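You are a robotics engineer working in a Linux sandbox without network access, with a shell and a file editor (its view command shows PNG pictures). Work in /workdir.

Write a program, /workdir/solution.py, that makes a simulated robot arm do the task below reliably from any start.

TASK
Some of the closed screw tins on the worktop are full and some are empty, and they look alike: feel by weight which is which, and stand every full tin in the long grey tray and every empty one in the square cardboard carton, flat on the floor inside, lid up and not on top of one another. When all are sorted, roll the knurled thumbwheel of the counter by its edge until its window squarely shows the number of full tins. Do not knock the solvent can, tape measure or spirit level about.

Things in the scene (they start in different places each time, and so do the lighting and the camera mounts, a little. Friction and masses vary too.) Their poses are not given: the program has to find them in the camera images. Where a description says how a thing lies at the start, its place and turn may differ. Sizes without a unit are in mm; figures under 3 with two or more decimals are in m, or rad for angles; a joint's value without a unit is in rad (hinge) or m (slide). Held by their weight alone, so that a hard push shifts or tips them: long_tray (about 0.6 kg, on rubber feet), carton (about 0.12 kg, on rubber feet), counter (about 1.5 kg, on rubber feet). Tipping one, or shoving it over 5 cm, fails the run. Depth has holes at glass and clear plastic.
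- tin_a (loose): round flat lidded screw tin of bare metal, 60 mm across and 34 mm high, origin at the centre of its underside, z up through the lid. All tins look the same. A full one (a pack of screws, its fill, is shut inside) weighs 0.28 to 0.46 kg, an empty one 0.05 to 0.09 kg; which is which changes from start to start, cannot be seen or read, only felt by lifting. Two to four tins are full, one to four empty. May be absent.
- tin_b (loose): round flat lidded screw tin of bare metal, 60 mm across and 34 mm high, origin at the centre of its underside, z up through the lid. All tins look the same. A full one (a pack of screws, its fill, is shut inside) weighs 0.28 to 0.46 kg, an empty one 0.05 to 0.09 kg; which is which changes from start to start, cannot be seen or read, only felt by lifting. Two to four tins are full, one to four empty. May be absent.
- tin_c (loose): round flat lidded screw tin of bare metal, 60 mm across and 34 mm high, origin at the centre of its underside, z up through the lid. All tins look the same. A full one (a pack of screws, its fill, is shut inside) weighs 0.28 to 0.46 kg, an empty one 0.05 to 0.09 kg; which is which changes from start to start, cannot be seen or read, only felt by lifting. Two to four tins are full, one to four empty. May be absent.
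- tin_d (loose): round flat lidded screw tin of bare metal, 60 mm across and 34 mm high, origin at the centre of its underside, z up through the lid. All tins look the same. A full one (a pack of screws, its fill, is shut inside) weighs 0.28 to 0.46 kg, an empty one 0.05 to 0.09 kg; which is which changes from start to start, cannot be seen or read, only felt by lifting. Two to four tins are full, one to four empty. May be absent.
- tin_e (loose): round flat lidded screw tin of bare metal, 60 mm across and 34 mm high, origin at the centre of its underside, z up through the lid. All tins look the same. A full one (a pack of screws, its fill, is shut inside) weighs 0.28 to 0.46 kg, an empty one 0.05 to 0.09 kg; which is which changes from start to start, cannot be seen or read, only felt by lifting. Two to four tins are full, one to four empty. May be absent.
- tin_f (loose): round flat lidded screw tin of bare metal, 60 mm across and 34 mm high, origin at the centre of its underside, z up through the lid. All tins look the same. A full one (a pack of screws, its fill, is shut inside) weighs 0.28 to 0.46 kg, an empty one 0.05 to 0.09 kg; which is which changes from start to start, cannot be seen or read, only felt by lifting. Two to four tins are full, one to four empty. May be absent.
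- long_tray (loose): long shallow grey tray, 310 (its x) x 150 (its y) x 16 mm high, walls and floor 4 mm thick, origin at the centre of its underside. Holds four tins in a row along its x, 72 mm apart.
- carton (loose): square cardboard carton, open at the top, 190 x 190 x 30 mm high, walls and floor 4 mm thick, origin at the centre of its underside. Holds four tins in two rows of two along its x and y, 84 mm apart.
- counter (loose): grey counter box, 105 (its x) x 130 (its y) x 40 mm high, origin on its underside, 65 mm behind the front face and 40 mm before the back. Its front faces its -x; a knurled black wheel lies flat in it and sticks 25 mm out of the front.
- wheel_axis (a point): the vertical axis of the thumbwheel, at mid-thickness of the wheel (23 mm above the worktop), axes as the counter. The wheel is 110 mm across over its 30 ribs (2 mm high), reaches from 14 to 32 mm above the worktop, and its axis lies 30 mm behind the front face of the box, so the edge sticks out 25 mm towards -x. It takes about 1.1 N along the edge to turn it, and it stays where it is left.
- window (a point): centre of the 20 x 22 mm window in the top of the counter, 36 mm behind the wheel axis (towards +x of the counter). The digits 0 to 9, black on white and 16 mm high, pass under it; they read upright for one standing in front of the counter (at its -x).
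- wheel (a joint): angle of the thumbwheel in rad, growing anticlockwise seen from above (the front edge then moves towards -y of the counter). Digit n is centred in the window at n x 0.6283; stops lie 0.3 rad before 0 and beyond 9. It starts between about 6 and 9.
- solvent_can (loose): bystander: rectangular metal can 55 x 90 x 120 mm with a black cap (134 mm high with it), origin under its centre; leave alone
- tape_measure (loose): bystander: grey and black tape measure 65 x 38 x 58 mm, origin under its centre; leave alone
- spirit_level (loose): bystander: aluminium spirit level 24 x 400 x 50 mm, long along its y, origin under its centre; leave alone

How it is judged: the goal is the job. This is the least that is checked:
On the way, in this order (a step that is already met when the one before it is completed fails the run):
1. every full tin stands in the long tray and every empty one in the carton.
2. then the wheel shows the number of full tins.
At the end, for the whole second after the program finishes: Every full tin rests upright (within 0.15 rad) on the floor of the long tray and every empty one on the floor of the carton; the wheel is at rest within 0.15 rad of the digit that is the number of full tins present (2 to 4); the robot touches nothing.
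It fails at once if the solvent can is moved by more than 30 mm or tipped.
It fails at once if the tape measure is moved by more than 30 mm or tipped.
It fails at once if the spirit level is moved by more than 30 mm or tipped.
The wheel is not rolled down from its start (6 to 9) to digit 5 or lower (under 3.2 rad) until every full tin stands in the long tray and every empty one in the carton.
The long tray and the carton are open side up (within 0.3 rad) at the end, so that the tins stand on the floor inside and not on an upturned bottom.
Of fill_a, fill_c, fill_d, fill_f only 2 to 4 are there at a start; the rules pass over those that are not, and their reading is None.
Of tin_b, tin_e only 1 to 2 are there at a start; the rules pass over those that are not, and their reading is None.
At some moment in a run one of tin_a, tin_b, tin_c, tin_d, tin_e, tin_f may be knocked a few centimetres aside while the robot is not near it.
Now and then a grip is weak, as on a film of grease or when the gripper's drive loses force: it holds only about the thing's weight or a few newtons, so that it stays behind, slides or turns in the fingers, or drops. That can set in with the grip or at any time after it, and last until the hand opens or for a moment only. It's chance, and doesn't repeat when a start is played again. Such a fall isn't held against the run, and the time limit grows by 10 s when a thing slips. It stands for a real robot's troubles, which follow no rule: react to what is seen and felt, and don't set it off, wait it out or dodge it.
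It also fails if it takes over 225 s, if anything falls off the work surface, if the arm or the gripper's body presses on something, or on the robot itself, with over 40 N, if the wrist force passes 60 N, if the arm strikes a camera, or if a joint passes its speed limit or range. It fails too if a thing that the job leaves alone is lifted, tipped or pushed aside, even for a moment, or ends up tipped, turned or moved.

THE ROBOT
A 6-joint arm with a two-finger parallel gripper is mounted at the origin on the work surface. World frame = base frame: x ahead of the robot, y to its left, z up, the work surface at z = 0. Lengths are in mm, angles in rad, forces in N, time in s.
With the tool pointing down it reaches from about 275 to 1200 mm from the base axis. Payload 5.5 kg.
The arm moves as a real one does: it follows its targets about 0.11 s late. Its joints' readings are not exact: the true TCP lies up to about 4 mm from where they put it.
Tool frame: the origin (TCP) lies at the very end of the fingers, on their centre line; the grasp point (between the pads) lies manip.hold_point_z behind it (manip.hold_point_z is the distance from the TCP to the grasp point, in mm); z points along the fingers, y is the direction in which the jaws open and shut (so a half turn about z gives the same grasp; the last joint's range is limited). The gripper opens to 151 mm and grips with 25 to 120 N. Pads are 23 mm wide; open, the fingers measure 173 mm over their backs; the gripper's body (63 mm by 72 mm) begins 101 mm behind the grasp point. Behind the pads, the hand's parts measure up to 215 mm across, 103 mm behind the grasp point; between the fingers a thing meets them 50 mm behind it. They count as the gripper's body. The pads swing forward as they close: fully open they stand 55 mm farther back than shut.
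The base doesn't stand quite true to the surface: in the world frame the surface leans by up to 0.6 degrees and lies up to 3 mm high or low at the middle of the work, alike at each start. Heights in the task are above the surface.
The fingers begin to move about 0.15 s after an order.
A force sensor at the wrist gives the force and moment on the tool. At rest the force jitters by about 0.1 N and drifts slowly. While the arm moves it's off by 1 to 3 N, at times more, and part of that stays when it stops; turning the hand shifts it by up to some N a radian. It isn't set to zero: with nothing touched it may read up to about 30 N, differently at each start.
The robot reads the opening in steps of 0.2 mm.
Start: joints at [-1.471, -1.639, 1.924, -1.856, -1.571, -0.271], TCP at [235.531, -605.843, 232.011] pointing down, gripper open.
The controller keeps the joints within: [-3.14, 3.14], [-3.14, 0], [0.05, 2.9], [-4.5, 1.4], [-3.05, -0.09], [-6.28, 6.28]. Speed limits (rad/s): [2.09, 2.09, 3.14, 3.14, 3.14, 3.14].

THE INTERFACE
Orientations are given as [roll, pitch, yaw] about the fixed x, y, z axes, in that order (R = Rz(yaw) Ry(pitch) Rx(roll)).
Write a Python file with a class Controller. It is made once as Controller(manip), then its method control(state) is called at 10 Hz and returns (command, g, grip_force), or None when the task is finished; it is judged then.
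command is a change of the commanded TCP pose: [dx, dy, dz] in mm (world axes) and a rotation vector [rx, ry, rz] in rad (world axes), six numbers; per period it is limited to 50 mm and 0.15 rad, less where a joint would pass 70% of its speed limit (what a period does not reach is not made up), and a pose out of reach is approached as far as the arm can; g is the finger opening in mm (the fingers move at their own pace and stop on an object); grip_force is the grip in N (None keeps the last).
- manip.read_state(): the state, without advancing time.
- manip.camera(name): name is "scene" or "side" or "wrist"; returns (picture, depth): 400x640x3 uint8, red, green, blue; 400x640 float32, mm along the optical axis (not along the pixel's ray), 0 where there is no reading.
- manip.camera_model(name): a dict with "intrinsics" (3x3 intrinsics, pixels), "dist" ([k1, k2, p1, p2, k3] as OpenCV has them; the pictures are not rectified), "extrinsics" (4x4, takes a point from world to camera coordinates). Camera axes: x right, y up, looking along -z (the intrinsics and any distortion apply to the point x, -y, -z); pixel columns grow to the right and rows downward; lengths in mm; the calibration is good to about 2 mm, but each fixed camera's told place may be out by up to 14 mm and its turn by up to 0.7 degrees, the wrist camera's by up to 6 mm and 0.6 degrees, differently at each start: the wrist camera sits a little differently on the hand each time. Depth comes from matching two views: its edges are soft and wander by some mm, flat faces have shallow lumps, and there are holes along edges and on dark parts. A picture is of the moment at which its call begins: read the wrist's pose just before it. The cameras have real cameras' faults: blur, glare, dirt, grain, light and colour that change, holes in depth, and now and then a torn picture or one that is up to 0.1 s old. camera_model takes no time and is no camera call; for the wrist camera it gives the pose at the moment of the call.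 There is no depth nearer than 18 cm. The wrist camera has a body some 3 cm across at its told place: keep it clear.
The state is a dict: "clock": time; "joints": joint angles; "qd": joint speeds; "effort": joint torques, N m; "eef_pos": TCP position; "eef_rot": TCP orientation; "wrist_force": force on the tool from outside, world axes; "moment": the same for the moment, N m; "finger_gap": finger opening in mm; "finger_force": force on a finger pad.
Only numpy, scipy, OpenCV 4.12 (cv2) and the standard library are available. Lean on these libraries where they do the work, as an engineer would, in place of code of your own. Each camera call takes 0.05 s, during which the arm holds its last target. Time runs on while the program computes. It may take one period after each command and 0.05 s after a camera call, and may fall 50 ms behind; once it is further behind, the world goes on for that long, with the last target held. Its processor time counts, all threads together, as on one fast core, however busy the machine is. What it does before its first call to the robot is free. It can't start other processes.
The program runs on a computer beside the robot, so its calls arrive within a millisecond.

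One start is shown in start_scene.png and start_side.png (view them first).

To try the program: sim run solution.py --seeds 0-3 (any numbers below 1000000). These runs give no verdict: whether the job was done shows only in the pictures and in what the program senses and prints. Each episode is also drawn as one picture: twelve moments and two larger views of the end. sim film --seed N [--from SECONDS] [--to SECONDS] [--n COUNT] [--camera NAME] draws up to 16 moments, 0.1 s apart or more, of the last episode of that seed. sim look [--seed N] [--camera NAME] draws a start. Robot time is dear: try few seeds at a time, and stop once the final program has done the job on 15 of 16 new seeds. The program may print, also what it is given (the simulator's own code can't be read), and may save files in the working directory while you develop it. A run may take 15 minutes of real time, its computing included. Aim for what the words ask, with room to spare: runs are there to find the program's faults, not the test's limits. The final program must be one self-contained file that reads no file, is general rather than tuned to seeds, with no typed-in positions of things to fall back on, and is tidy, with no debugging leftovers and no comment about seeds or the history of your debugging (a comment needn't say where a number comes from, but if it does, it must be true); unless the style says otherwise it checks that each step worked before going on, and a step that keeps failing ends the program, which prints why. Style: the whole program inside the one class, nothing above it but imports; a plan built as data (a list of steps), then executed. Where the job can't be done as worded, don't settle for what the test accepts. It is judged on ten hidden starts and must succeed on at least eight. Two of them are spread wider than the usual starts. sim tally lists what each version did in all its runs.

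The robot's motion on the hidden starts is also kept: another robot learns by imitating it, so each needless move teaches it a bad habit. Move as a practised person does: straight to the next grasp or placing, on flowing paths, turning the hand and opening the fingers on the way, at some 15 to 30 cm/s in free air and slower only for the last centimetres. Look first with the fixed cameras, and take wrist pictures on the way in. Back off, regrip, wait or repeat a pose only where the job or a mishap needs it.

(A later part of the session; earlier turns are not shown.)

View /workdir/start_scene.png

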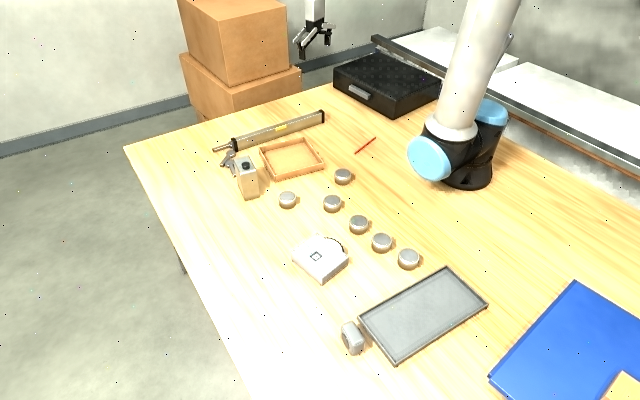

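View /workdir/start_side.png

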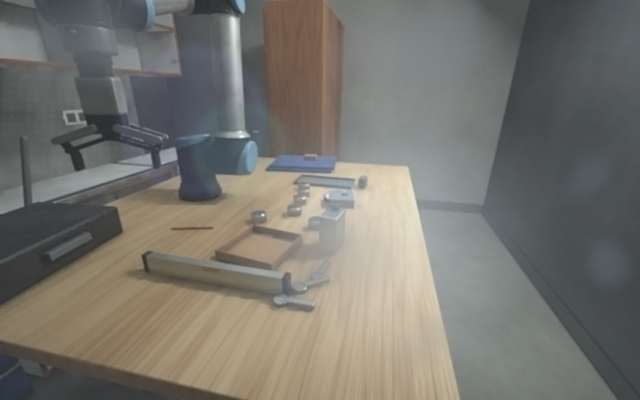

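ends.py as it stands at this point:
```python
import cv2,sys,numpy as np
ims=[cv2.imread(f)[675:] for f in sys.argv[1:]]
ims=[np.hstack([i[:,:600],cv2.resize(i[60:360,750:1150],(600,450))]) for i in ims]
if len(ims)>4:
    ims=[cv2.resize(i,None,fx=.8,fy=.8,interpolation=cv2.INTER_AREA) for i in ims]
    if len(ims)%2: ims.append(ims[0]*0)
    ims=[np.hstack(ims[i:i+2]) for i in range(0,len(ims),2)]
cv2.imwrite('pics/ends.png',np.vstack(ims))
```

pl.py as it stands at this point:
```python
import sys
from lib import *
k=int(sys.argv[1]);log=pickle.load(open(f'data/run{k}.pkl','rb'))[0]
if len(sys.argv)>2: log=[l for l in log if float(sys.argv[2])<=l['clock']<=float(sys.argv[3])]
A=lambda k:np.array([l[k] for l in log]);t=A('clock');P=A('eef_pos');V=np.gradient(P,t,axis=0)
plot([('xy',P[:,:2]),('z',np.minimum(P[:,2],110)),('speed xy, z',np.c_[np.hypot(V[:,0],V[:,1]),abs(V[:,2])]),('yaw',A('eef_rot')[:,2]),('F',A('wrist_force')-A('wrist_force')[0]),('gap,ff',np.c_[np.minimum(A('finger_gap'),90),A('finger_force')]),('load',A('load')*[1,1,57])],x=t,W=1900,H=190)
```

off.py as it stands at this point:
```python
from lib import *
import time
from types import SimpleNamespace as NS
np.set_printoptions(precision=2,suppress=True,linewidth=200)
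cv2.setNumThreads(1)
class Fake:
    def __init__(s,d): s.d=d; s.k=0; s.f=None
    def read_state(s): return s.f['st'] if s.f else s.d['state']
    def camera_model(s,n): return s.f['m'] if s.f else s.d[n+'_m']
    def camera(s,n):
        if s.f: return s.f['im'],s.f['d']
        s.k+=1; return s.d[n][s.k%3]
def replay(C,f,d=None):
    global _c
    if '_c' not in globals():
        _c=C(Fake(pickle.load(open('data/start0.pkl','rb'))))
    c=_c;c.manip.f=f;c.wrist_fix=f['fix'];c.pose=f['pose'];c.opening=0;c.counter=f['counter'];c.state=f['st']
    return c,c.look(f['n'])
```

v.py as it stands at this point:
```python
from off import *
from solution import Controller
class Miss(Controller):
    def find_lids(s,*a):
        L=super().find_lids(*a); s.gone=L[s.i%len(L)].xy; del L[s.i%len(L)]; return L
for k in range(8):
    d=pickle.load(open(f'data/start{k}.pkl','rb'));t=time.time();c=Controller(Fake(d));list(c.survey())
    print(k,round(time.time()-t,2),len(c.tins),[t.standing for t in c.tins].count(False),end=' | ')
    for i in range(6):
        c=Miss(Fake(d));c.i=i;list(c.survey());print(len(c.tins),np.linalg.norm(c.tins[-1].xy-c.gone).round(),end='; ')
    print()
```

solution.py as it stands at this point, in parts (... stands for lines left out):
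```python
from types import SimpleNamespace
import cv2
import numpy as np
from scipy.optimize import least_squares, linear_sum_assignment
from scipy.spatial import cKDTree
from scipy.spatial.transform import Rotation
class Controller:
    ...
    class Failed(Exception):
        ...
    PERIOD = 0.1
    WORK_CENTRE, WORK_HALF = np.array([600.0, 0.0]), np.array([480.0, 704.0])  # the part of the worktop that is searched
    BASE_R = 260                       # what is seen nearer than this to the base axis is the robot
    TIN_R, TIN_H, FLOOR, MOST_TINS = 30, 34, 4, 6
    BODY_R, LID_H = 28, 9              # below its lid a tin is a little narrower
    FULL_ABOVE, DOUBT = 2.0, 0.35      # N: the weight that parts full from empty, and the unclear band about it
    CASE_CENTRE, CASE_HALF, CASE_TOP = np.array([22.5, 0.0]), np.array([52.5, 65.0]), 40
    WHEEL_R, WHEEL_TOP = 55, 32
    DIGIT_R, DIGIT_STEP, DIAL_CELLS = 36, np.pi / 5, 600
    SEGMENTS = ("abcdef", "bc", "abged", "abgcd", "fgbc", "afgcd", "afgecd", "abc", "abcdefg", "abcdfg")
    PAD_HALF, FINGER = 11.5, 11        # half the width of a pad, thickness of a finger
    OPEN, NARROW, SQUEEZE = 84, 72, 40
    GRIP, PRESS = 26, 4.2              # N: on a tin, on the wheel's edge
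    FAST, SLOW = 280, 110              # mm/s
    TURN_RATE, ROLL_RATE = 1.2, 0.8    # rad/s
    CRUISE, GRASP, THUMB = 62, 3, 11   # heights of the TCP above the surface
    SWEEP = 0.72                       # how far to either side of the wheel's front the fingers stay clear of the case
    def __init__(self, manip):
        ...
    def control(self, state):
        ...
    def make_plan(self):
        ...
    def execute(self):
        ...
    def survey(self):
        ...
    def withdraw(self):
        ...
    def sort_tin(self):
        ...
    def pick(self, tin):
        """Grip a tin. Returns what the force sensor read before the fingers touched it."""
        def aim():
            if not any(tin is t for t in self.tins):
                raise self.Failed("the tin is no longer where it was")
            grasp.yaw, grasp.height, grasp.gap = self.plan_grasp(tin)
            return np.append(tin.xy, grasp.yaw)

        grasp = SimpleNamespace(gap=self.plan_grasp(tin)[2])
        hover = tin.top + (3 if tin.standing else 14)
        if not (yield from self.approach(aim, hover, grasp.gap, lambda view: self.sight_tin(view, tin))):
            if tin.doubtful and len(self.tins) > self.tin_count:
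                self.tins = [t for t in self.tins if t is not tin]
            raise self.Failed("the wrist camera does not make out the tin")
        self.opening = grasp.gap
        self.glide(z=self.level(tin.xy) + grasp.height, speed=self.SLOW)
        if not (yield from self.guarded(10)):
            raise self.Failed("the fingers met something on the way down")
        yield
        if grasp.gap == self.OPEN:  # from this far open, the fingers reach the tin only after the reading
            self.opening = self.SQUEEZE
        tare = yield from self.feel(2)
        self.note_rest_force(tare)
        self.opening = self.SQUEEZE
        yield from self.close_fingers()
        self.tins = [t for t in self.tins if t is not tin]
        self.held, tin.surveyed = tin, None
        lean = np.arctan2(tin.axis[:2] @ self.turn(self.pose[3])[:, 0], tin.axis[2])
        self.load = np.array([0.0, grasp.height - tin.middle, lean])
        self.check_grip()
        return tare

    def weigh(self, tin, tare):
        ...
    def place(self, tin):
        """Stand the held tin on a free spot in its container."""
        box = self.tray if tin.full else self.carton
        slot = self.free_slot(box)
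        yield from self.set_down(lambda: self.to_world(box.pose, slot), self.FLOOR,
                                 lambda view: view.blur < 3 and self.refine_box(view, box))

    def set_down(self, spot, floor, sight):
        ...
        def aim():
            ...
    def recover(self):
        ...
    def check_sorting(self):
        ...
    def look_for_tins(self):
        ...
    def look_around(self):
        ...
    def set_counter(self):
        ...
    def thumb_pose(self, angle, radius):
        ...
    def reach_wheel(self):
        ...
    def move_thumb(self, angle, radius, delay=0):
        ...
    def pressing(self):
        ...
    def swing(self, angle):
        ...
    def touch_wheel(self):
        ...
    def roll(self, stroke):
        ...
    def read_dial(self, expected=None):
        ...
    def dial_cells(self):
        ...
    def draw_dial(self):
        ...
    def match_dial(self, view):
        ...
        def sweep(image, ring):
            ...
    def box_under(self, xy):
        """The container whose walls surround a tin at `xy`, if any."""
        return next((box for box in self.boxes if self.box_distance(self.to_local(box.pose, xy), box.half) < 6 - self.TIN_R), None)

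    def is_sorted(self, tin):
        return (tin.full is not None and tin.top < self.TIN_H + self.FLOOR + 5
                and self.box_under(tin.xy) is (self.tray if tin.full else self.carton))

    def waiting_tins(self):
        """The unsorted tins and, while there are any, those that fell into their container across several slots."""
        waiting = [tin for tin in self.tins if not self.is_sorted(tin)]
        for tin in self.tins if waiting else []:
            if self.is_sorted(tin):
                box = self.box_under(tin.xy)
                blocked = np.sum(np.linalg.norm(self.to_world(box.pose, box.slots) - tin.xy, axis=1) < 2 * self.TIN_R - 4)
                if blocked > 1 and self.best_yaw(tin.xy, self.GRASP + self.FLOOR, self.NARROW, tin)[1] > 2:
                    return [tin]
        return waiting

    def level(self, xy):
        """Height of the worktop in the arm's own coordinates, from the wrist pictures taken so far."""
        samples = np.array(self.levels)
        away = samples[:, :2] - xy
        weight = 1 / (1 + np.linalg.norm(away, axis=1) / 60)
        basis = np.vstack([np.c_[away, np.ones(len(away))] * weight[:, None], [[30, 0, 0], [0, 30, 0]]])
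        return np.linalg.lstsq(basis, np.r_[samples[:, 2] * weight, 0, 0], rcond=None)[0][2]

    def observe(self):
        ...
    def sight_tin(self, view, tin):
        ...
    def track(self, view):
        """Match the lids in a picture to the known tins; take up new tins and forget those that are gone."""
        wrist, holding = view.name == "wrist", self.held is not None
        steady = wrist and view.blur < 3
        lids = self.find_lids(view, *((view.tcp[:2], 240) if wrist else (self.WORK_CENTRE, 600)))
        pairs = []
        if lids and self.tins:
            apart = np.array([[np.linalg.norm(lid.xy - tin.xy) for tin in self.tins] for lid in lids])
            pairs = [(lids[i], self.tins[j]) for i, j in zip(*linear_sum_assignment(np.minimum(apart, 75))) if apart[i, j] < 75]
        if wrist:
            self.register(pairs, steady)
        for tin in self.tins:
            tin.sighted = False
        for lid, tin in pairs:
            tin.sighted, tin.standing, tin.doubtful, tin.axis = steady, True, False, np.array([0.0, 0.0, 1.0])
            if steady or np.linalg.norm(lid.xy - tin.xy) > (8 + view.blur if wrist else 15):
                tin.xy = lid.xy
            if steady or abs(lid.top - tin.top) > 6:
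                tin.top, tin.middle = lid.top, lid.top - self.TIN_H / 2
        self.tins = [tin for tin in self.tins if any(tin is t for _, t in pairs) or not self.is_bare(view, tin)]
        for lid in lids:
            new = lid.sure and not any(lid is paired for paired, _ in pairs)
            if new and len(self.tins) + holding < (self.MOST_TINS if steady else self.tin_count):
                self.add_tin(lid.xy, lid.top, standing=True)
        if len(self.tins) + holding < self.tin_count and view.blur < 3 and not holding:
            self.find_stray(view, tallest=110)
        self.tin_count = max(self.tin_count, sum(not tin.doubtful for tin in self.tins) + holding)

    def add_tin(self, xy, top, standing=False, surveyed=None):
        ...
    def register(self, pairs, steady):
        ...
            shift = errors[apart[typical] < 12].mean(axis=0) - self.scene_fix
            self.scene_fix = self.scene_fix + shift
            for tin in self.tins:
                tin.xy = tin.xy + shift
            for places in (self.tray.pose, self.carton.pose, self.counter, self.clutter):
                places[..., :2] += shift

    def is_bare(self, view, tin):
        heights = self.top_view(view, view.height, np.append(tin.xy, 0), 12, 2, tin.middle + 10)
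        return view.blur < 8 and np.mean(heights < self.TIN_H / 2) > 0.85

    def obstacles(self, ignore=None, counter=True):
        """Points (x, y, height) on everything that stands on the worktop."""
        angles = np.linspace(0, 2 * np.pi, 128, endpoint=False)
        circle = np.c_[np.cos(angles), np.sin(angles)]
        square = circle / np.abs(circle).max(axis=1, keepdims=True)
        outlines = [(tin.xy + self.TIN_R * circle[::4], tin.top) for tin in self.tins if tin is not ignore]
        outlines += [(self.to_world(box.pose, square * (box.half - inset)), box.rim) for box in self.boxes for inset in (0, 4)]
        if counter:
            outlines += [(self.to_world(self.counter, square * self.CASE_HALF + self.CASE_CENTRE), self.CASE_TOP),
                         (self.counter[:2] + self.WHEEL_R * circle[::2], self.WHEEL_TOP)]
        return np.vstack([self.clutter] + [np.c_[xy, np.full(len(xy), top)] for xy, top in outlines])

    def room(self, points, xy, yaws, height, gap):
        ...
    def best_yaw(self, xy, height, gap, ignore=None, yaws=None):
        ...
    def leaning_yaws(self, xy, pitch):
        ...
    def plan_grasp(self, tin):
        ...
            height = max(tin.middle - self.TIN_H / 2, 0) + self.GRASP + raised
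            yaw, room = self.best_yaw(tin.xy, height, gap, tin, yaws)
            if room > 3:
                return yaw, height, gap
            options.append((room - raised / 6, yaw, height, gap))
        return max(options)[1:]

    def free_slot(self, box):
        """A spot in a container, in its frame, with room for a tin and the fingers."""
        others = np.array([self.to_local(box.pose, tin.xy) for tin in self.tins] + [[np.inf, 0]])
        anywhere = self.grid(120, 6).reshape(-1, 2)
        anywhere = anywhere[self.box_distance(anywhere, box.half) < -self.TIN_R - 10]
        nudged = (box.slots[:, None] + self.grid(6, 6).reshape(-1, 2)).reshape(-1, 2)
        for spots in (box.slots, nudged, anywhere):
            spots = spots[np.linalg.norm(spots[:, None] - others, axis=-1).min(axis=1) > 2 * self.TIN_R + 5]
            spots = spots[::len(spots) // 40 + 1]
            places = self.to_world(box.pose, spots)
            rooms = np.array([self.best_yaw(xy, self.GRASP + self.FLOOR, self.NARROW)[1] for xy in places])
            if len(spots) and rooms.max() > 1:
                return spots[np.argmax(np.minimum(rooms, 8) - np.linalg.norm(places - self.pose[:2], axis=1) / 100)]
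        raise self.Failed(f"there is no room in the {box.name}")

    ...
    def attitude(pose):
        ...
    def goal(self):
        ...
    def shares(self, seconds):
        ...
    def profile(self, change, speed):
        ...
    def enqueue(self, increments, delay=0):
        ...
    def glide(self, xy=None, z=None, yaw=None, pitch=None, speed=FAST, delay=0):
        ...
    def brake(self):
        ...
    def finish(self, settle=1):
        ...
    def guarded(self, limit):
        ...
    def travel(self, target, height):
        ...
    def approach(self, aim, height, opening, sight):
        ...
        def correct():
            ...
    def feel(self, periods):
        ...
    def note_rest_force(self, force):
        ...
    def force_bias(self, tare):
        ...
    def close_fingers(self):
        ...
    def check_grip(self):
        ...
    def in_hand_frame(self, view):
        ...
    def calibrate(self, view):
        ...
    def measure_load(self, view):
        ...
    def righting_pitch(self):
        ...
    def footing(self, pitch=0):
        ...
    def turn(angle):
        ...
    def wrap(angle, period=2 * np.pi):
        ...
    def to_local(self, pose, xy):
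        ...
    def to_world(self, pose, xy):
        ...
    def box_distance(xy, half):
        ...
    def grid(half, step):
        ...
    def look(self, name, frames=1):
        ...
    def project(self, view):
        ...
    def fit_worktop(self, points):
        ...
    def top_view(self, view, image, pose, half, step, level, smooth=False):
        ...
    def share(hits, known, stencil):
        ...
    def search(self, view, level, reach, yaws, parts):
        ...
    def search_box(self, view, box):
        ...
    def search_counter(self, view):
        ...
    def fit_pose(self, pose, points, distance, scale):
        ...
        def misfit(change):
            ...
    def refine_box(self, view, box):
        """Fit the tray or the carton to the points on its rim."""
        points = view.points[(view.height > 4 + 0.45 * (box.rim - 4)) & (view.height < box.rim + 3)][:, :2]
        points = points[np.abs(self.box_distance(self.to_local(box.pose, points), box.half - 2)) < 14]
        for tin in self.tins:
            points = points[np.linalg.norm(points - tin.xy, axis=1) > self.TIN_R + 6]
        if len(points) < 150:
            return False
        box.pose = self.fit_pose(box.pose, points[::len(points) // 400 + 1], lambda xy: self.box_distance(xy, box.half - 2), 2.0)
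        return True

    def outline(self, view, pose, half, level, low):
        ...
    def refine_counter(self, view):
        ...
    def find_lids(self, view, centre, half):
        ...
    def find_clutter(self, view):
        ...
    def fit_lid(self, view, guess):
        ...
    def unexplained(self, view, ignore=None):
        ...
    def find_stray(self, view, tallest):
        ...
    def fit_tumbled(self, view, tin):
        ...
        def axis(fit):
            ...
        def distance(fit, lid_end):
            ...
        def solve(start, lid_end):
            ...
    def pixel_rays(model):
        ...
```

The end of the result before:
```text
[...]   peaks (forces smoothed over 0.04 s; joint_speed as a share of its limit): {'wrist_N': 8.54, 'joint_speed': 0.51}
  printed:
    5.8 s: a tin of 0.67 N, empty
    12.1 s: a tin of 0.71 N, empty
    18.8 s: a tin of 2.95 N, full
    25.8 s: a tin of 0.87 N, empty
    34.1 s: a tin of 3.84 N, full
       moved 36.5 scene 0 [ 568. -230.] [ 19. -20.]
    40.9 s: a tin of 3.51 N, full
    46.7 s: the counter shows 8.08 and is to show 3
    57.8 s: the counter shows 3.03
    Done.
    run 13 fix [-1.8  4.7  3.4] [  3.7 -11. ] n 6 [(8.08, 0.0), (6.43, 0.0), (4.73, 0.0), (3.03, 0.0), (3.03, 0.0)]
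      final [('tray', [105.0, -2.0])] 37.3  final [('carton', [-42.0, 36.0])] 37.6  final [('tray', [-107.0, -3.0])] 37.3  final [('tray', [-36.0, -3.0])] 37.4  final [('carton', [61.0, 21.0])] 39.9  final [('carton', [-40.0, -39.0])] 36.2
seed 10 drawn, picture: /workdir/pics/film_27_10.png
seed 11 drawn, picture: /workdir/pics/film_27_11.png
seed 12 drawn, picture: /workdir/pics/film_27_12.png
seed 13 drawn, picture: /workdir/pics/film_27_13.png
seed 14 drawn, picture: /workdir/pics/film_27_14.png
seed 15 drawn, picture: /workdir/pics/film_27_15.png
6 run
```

```bash
cd /workdir; python3 ends.py pics/film_27_*.png; python3 pl.py 11 10 18
```

View /workdir/pics/ends.png

View /workdir/pics/p.png

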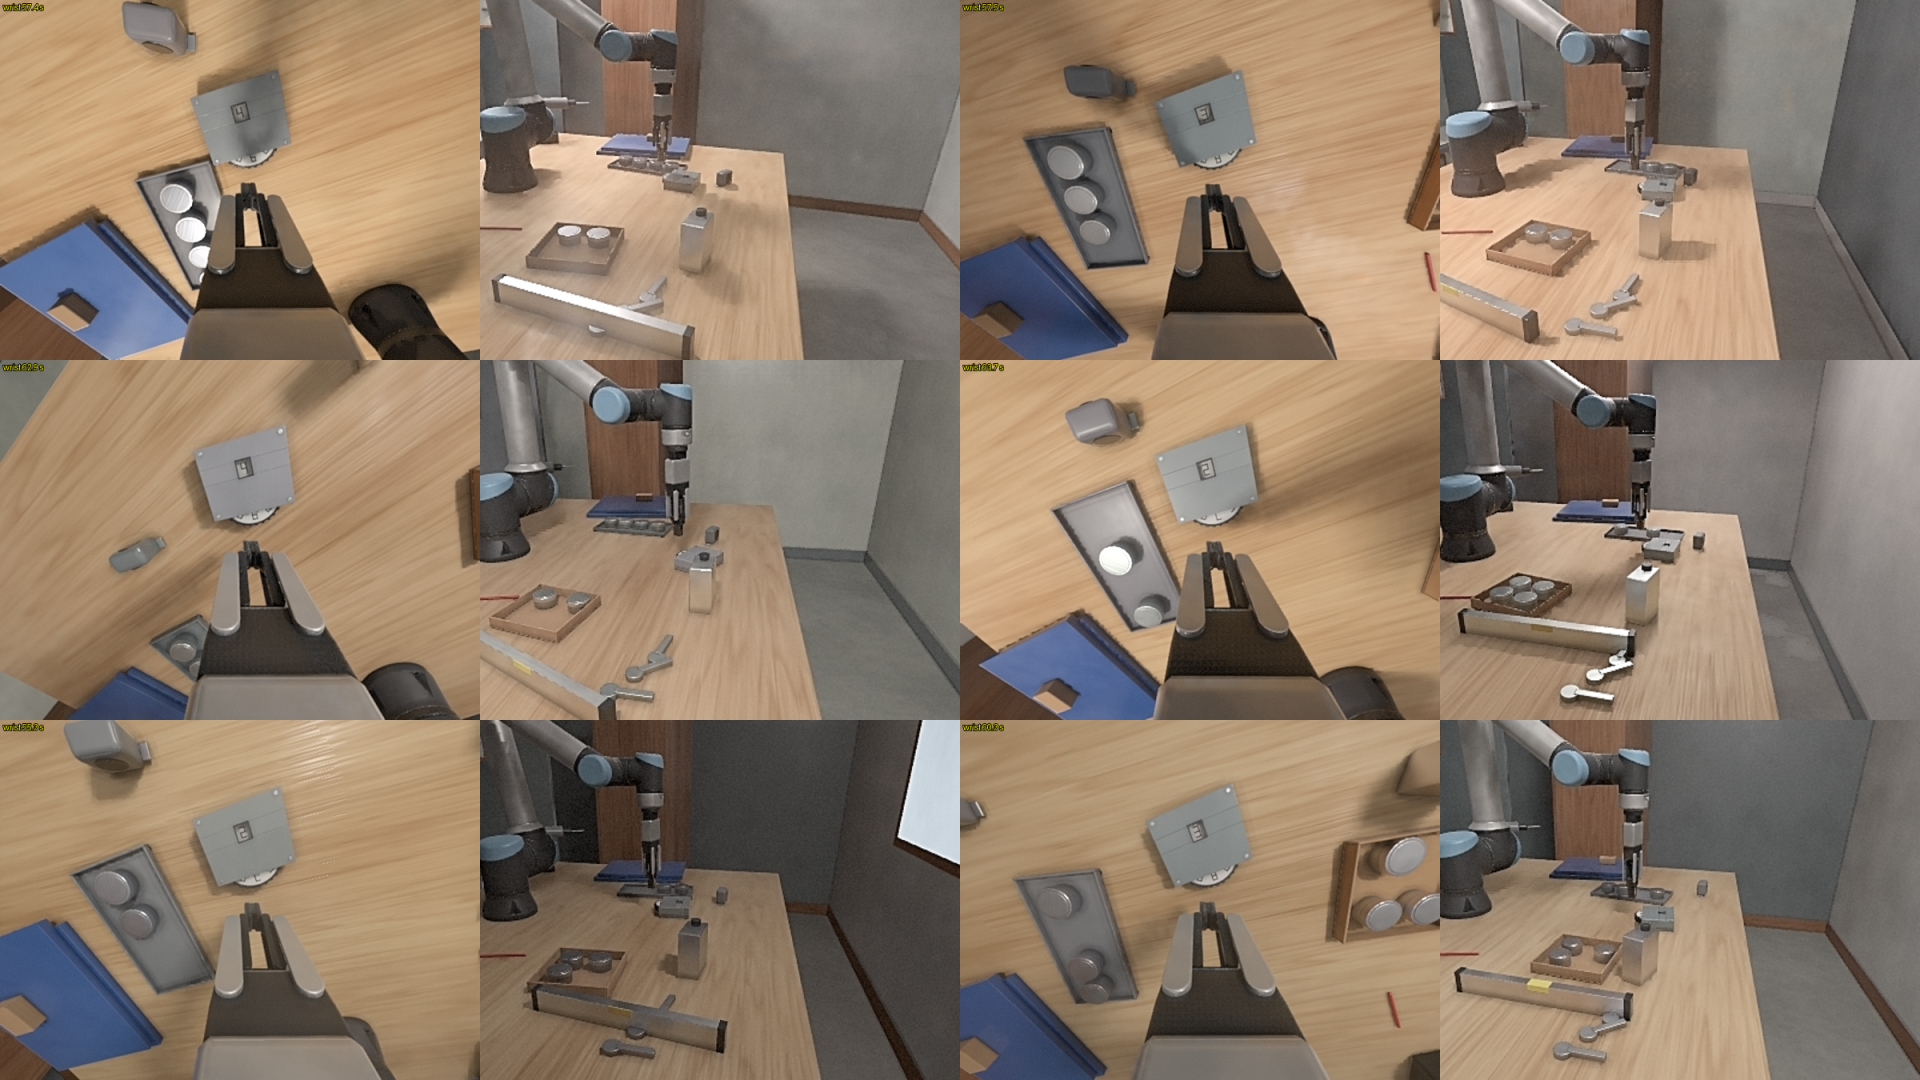

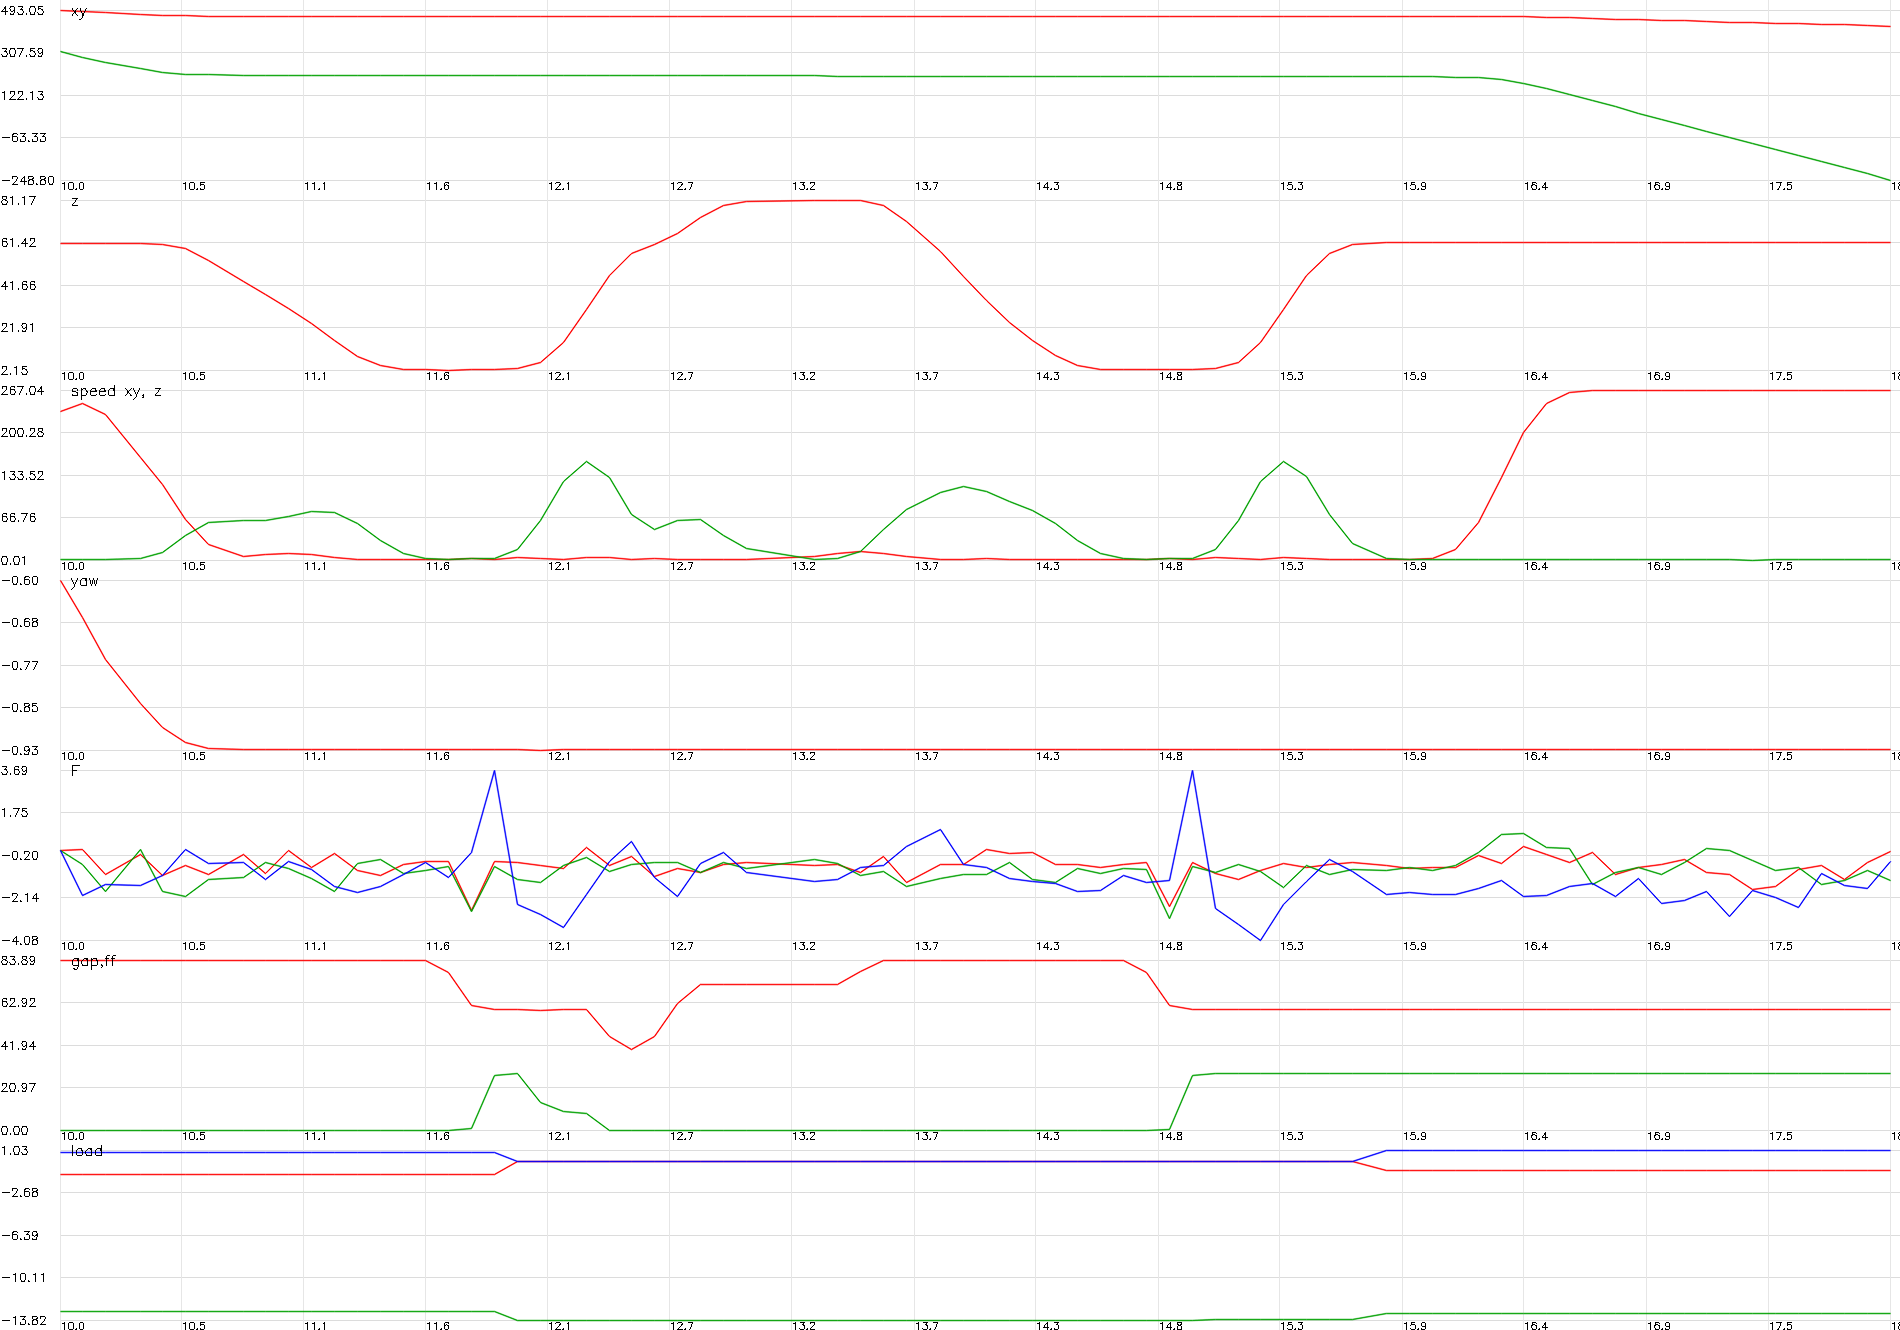

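```bash
cd /workdir; python3 - <<'E'
s=open('solution.py').read()
def rep(a,b,n=1):
    global s
    assert s.count(a)==n,(a,s.count(a)); s=s.replace(a,b)
def between(a,b,new):
    global s
    i=s.index(a);j=s.index(b,i);s=s[:i]+new+s[j:]
rep("box.half) < 6 - self.TIN_R), None)","box.half) < -8), None)")
between("    def waiting_tins(self):","    def level(self",'''    def waiting_tins(self):
        """The unsorted tins; but first one that has slid across the slots of its container and left none free."""
        waiting = [tin for tin in self.tins if not self.is_sorted(tin)]
        for box in self.boxes if waiting else []:
            inside = [tin for tin in self.tins if self.is_sorted(tin) and self.box_under(tin.xy) is box]
            astray = [tin for tin in inside if np.linalg.norm(box.slots - self.to_local(box.pose, tin.xy), axis=1).min() > 12]
            if astray and len(inside) < len(box.slots) and self.free_slot(box, anywhere=False) is None:
                movable = [tin for tin in astray if self.best_yaw(tin.xy, self.GRASP + self.FLOOR, self.NARROW, tin)[1] > 2]
                return movable or waiting
        return waiting

''')
between("    def free_slot(self, box):","    # -------",'''    def free_slot(self, box, anywhere=True):
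        """A spot in a container, in its frame, with room for a tin and the fingers; None if there is none."""
        others = np.array([self.to_local(box.pose, tin.xy) for tin in self.tins] + [[np.inf, 0]])
        nudged = (box.slots[:, None] + self.grid(7, 7).reshape(-1, 2)).reshape(-1, 2)
        for spots in [box.slots, nudged] + [self.grid(120, 6).reshape(-1, 2)] * anywhere:
            spots = spots[(self.box_distance(spots, box.half) < -self.TIN_R - 10)
                          & (np.linalg.norm(spots[:, None] - others, axis=-1).min(axis=1) > 2 * self.TIN_R + 5)]
            spots = spots[::len(spots) // 30 + 1]
            places = self.to_world(box.pose, spots)
            rooms = np.array([self.best_yaw(xy, self.GRASP + self.FLOOR, self.NARROW)[1] for xy in places])
            if len(spots) and rooms.max() > 2:
                return spots[np.argmax(np.minimum(rooms, 8) - np.linalg.norm(places - self.pose[:2], axis=1) / 100)]
        return None

''')
rep('''        slot = self.free_slot(box)
''','''        slot = self.free_slot(box)
        if slot is None:
            raise self.Failed(f"there is no room in the {box.name}")
''')
rep('''        self.tins = [tin for tin in self.tins if any(tin is t for _, t in pairs) or not self.is_bare(view, tin)]
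''','''        for tin in [t for t in self.tins if view.blur < 3 and not any(t is paired for _, paired in pairs)]:
            self.check_unmatched(view, tin)
''')
between("    def is_bare(self","    def obstacles",'''    def check_unmatched(self, view, tin):
        """A tin whose lid was not found may be hidden, or gone, or no longer standing level."""
        heights = self.top_view(view, view.height, np.append(tin.xy, 0), 30, 2, tin.middle + self.TIN_H / 2)
        middle = heights[9:-9, 9:-9]
        if np.mean(middle < self.TIN_H / 2) > 0.85:
            self.forget(tin)
        elif not np.any(heights > tin.top + 35) and np.mean(np.abs(middle - tin.top) > 5) > 0.45:
            tin.standing = False

    def forget(self, tin):
        self.tins = [t for t in self.tins if t is not tin]

''')
rep('''                self.tins = [t for t in self.tins if t is not tin]
''','''                self.forget(tin)
''')
rep('''        self.tins = [t for t in self.tins if t is not tin]
        self.held, tin''','''        self.forget(tin)
        self.held, tin''')
rep("hover = tin.top + (3 if tin.standing else 14)","hover = tin.top + 3 if tin.standing else max(tin.top + 14, self.CRUISE)")
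rep("box.half - 2)) < 14]","box.half - 2)) < 20]")
open('solution.py','w').write(s)
E
cat > v.py <<'E'
from off import *
from solution import Controller
import sys
for k in map(int,sys.argv[1:]):
    log,fr,notes=load(k)
    class F:
        i=0
        def read_state(s): return s.f['st']
        def camera_model(s,n): return next(f for f in [s.f]+fr if f['n']==n)['m']
        def camera(s,n): f=fr[s.i];s.i+=1;return f['im'],f['d']
    m=F();m.f=fr[0];c=Controller(m);list(c.survey());b0=[b.pose.copy() for b in c.boxes];cl=c.clutter.copy();c0=c.counter.copy()
    m.i=len(fr)-3;m.f=fr[-3];v=c.look('scene',3);L=c.find_lids(v,c.WORK_CENTRE,600);c.tins=L
    for b,p in zip(c.boxes,b0):
        c.refine_box(v,b);print(k,b.name,'shift',(b.pose-p).round(2),[c.to_local(b.pose,l.xy).round().tolist() for l in L if c.box_under(l.xy) is b])
E
python3 v.py 1 2 3 4 5 6 8 9 10 11 12 13
```

```text
1 tray shift [ 1.16 -0.18  0.  ] [[111.0, 3.0], [39.0, 3.0], [-101.0, 1.0], [-31.0, 2.0]]
1 carton shift [-0.57  0.36 -0.  ] [[40.0, 39.0]]
2 tray shift [-0.62  0.12  0.  ] [[39.0, 1.0], [-34.0, 1.0]]
2 carton shift [0.36 0.08 0.  ] [[38.0, 42.0], [-39.0, -36.0], [-36.0, 40.0]]
3 tray shift [ 0.27 -0.32 -0.  ] [[41.0, 3.0], [-103.0, 0.0], [-35.0, 3.0]]
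3 carton shift [-0.7   2.47 -0.01] [[40.0, 44.0]]
4 tray shift [0.2  0.08 0.  ] [[109.0, 1.0], [36.0, 2.0], [-106.0, 2.0], [-34.0, 3.0]]
4 carton shift [-0.27  0.03  0.  ] [[-36.0, 41.0], [40.0, 43.0]]
5 tray shift [ 0.17 -0.26 -0.  ] [[110.0, 4.0], [36.0, 1.0], [-104.0, 3.0], [-33.0, 4.0]]
5 carton shift [ 0.2  -0.05  0.  ] [[42.0, 44.0], [40.0, -35.0]]
6 tray shift [-0.19  0.04  0.  ] [[110.0, 3.0], [35.0, -0.0], [-103.0, -0.0], [-34.0, 2.0]]
6 carton shift [-0.6  -1.66 -0.01] [[42.0, 45.0]]
8 tray shift [ 0.09  0.01 -0.  ] [[109.0, 3.0], [37.0, 4.0], [-35.0, 2.0]]
8 carton shift [-0.58  0.08 -0.  ] [[-39.0, 40.0], [39.0, 40.0]]
9 tray shift [-0.65  0.1  -0.  ] [[109.0, 2.0], [37.0, 1.0], [-101.0, 3.0], [-34.0, 2.0]]
9 carton shift [-0.26  0.03  0.  ] [[-36.0, 40.0], [40.0, 44.0]]
10 tray shift [ 0.27 -0.21  0.  ] [[38.0, 2.0], [-102.0, 2.0]]
10 carton shift [-0.75 -0.69  0.  ] [[-37.0, 39.0], [-40.0, -38.0], [43.0, 54.0], [38.0, -37.0]]
11 tray shift [-0.46  0.04  0.  ] [[108.0, 2.0], [40.0, 4.0], [-104.0, 1.0], [-34.0, 1.0]]
11 carton shift [ 5.86  1.35 -0.01] []
12 tray shift [ 0.32  0.1  -0.  ] [[109.0, 1.0], [38.0, 1.0]]
12 carton shift [ 1.3 -0.   0. ] [[39.0, 43.0], [-42.0, -38.0], [-36.0, 38.0]]
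13 tray shift [ 0.35 -0.26 -0.  ] [[108.0, 4.0], [-104.0, 2.0], [-34.0, 2.0]]
13 carton shift [ 2.23 -0.56 -0.01] [[-41.0, 40.0], [62.0, 27.0], [-40.0, -36.0]]
```

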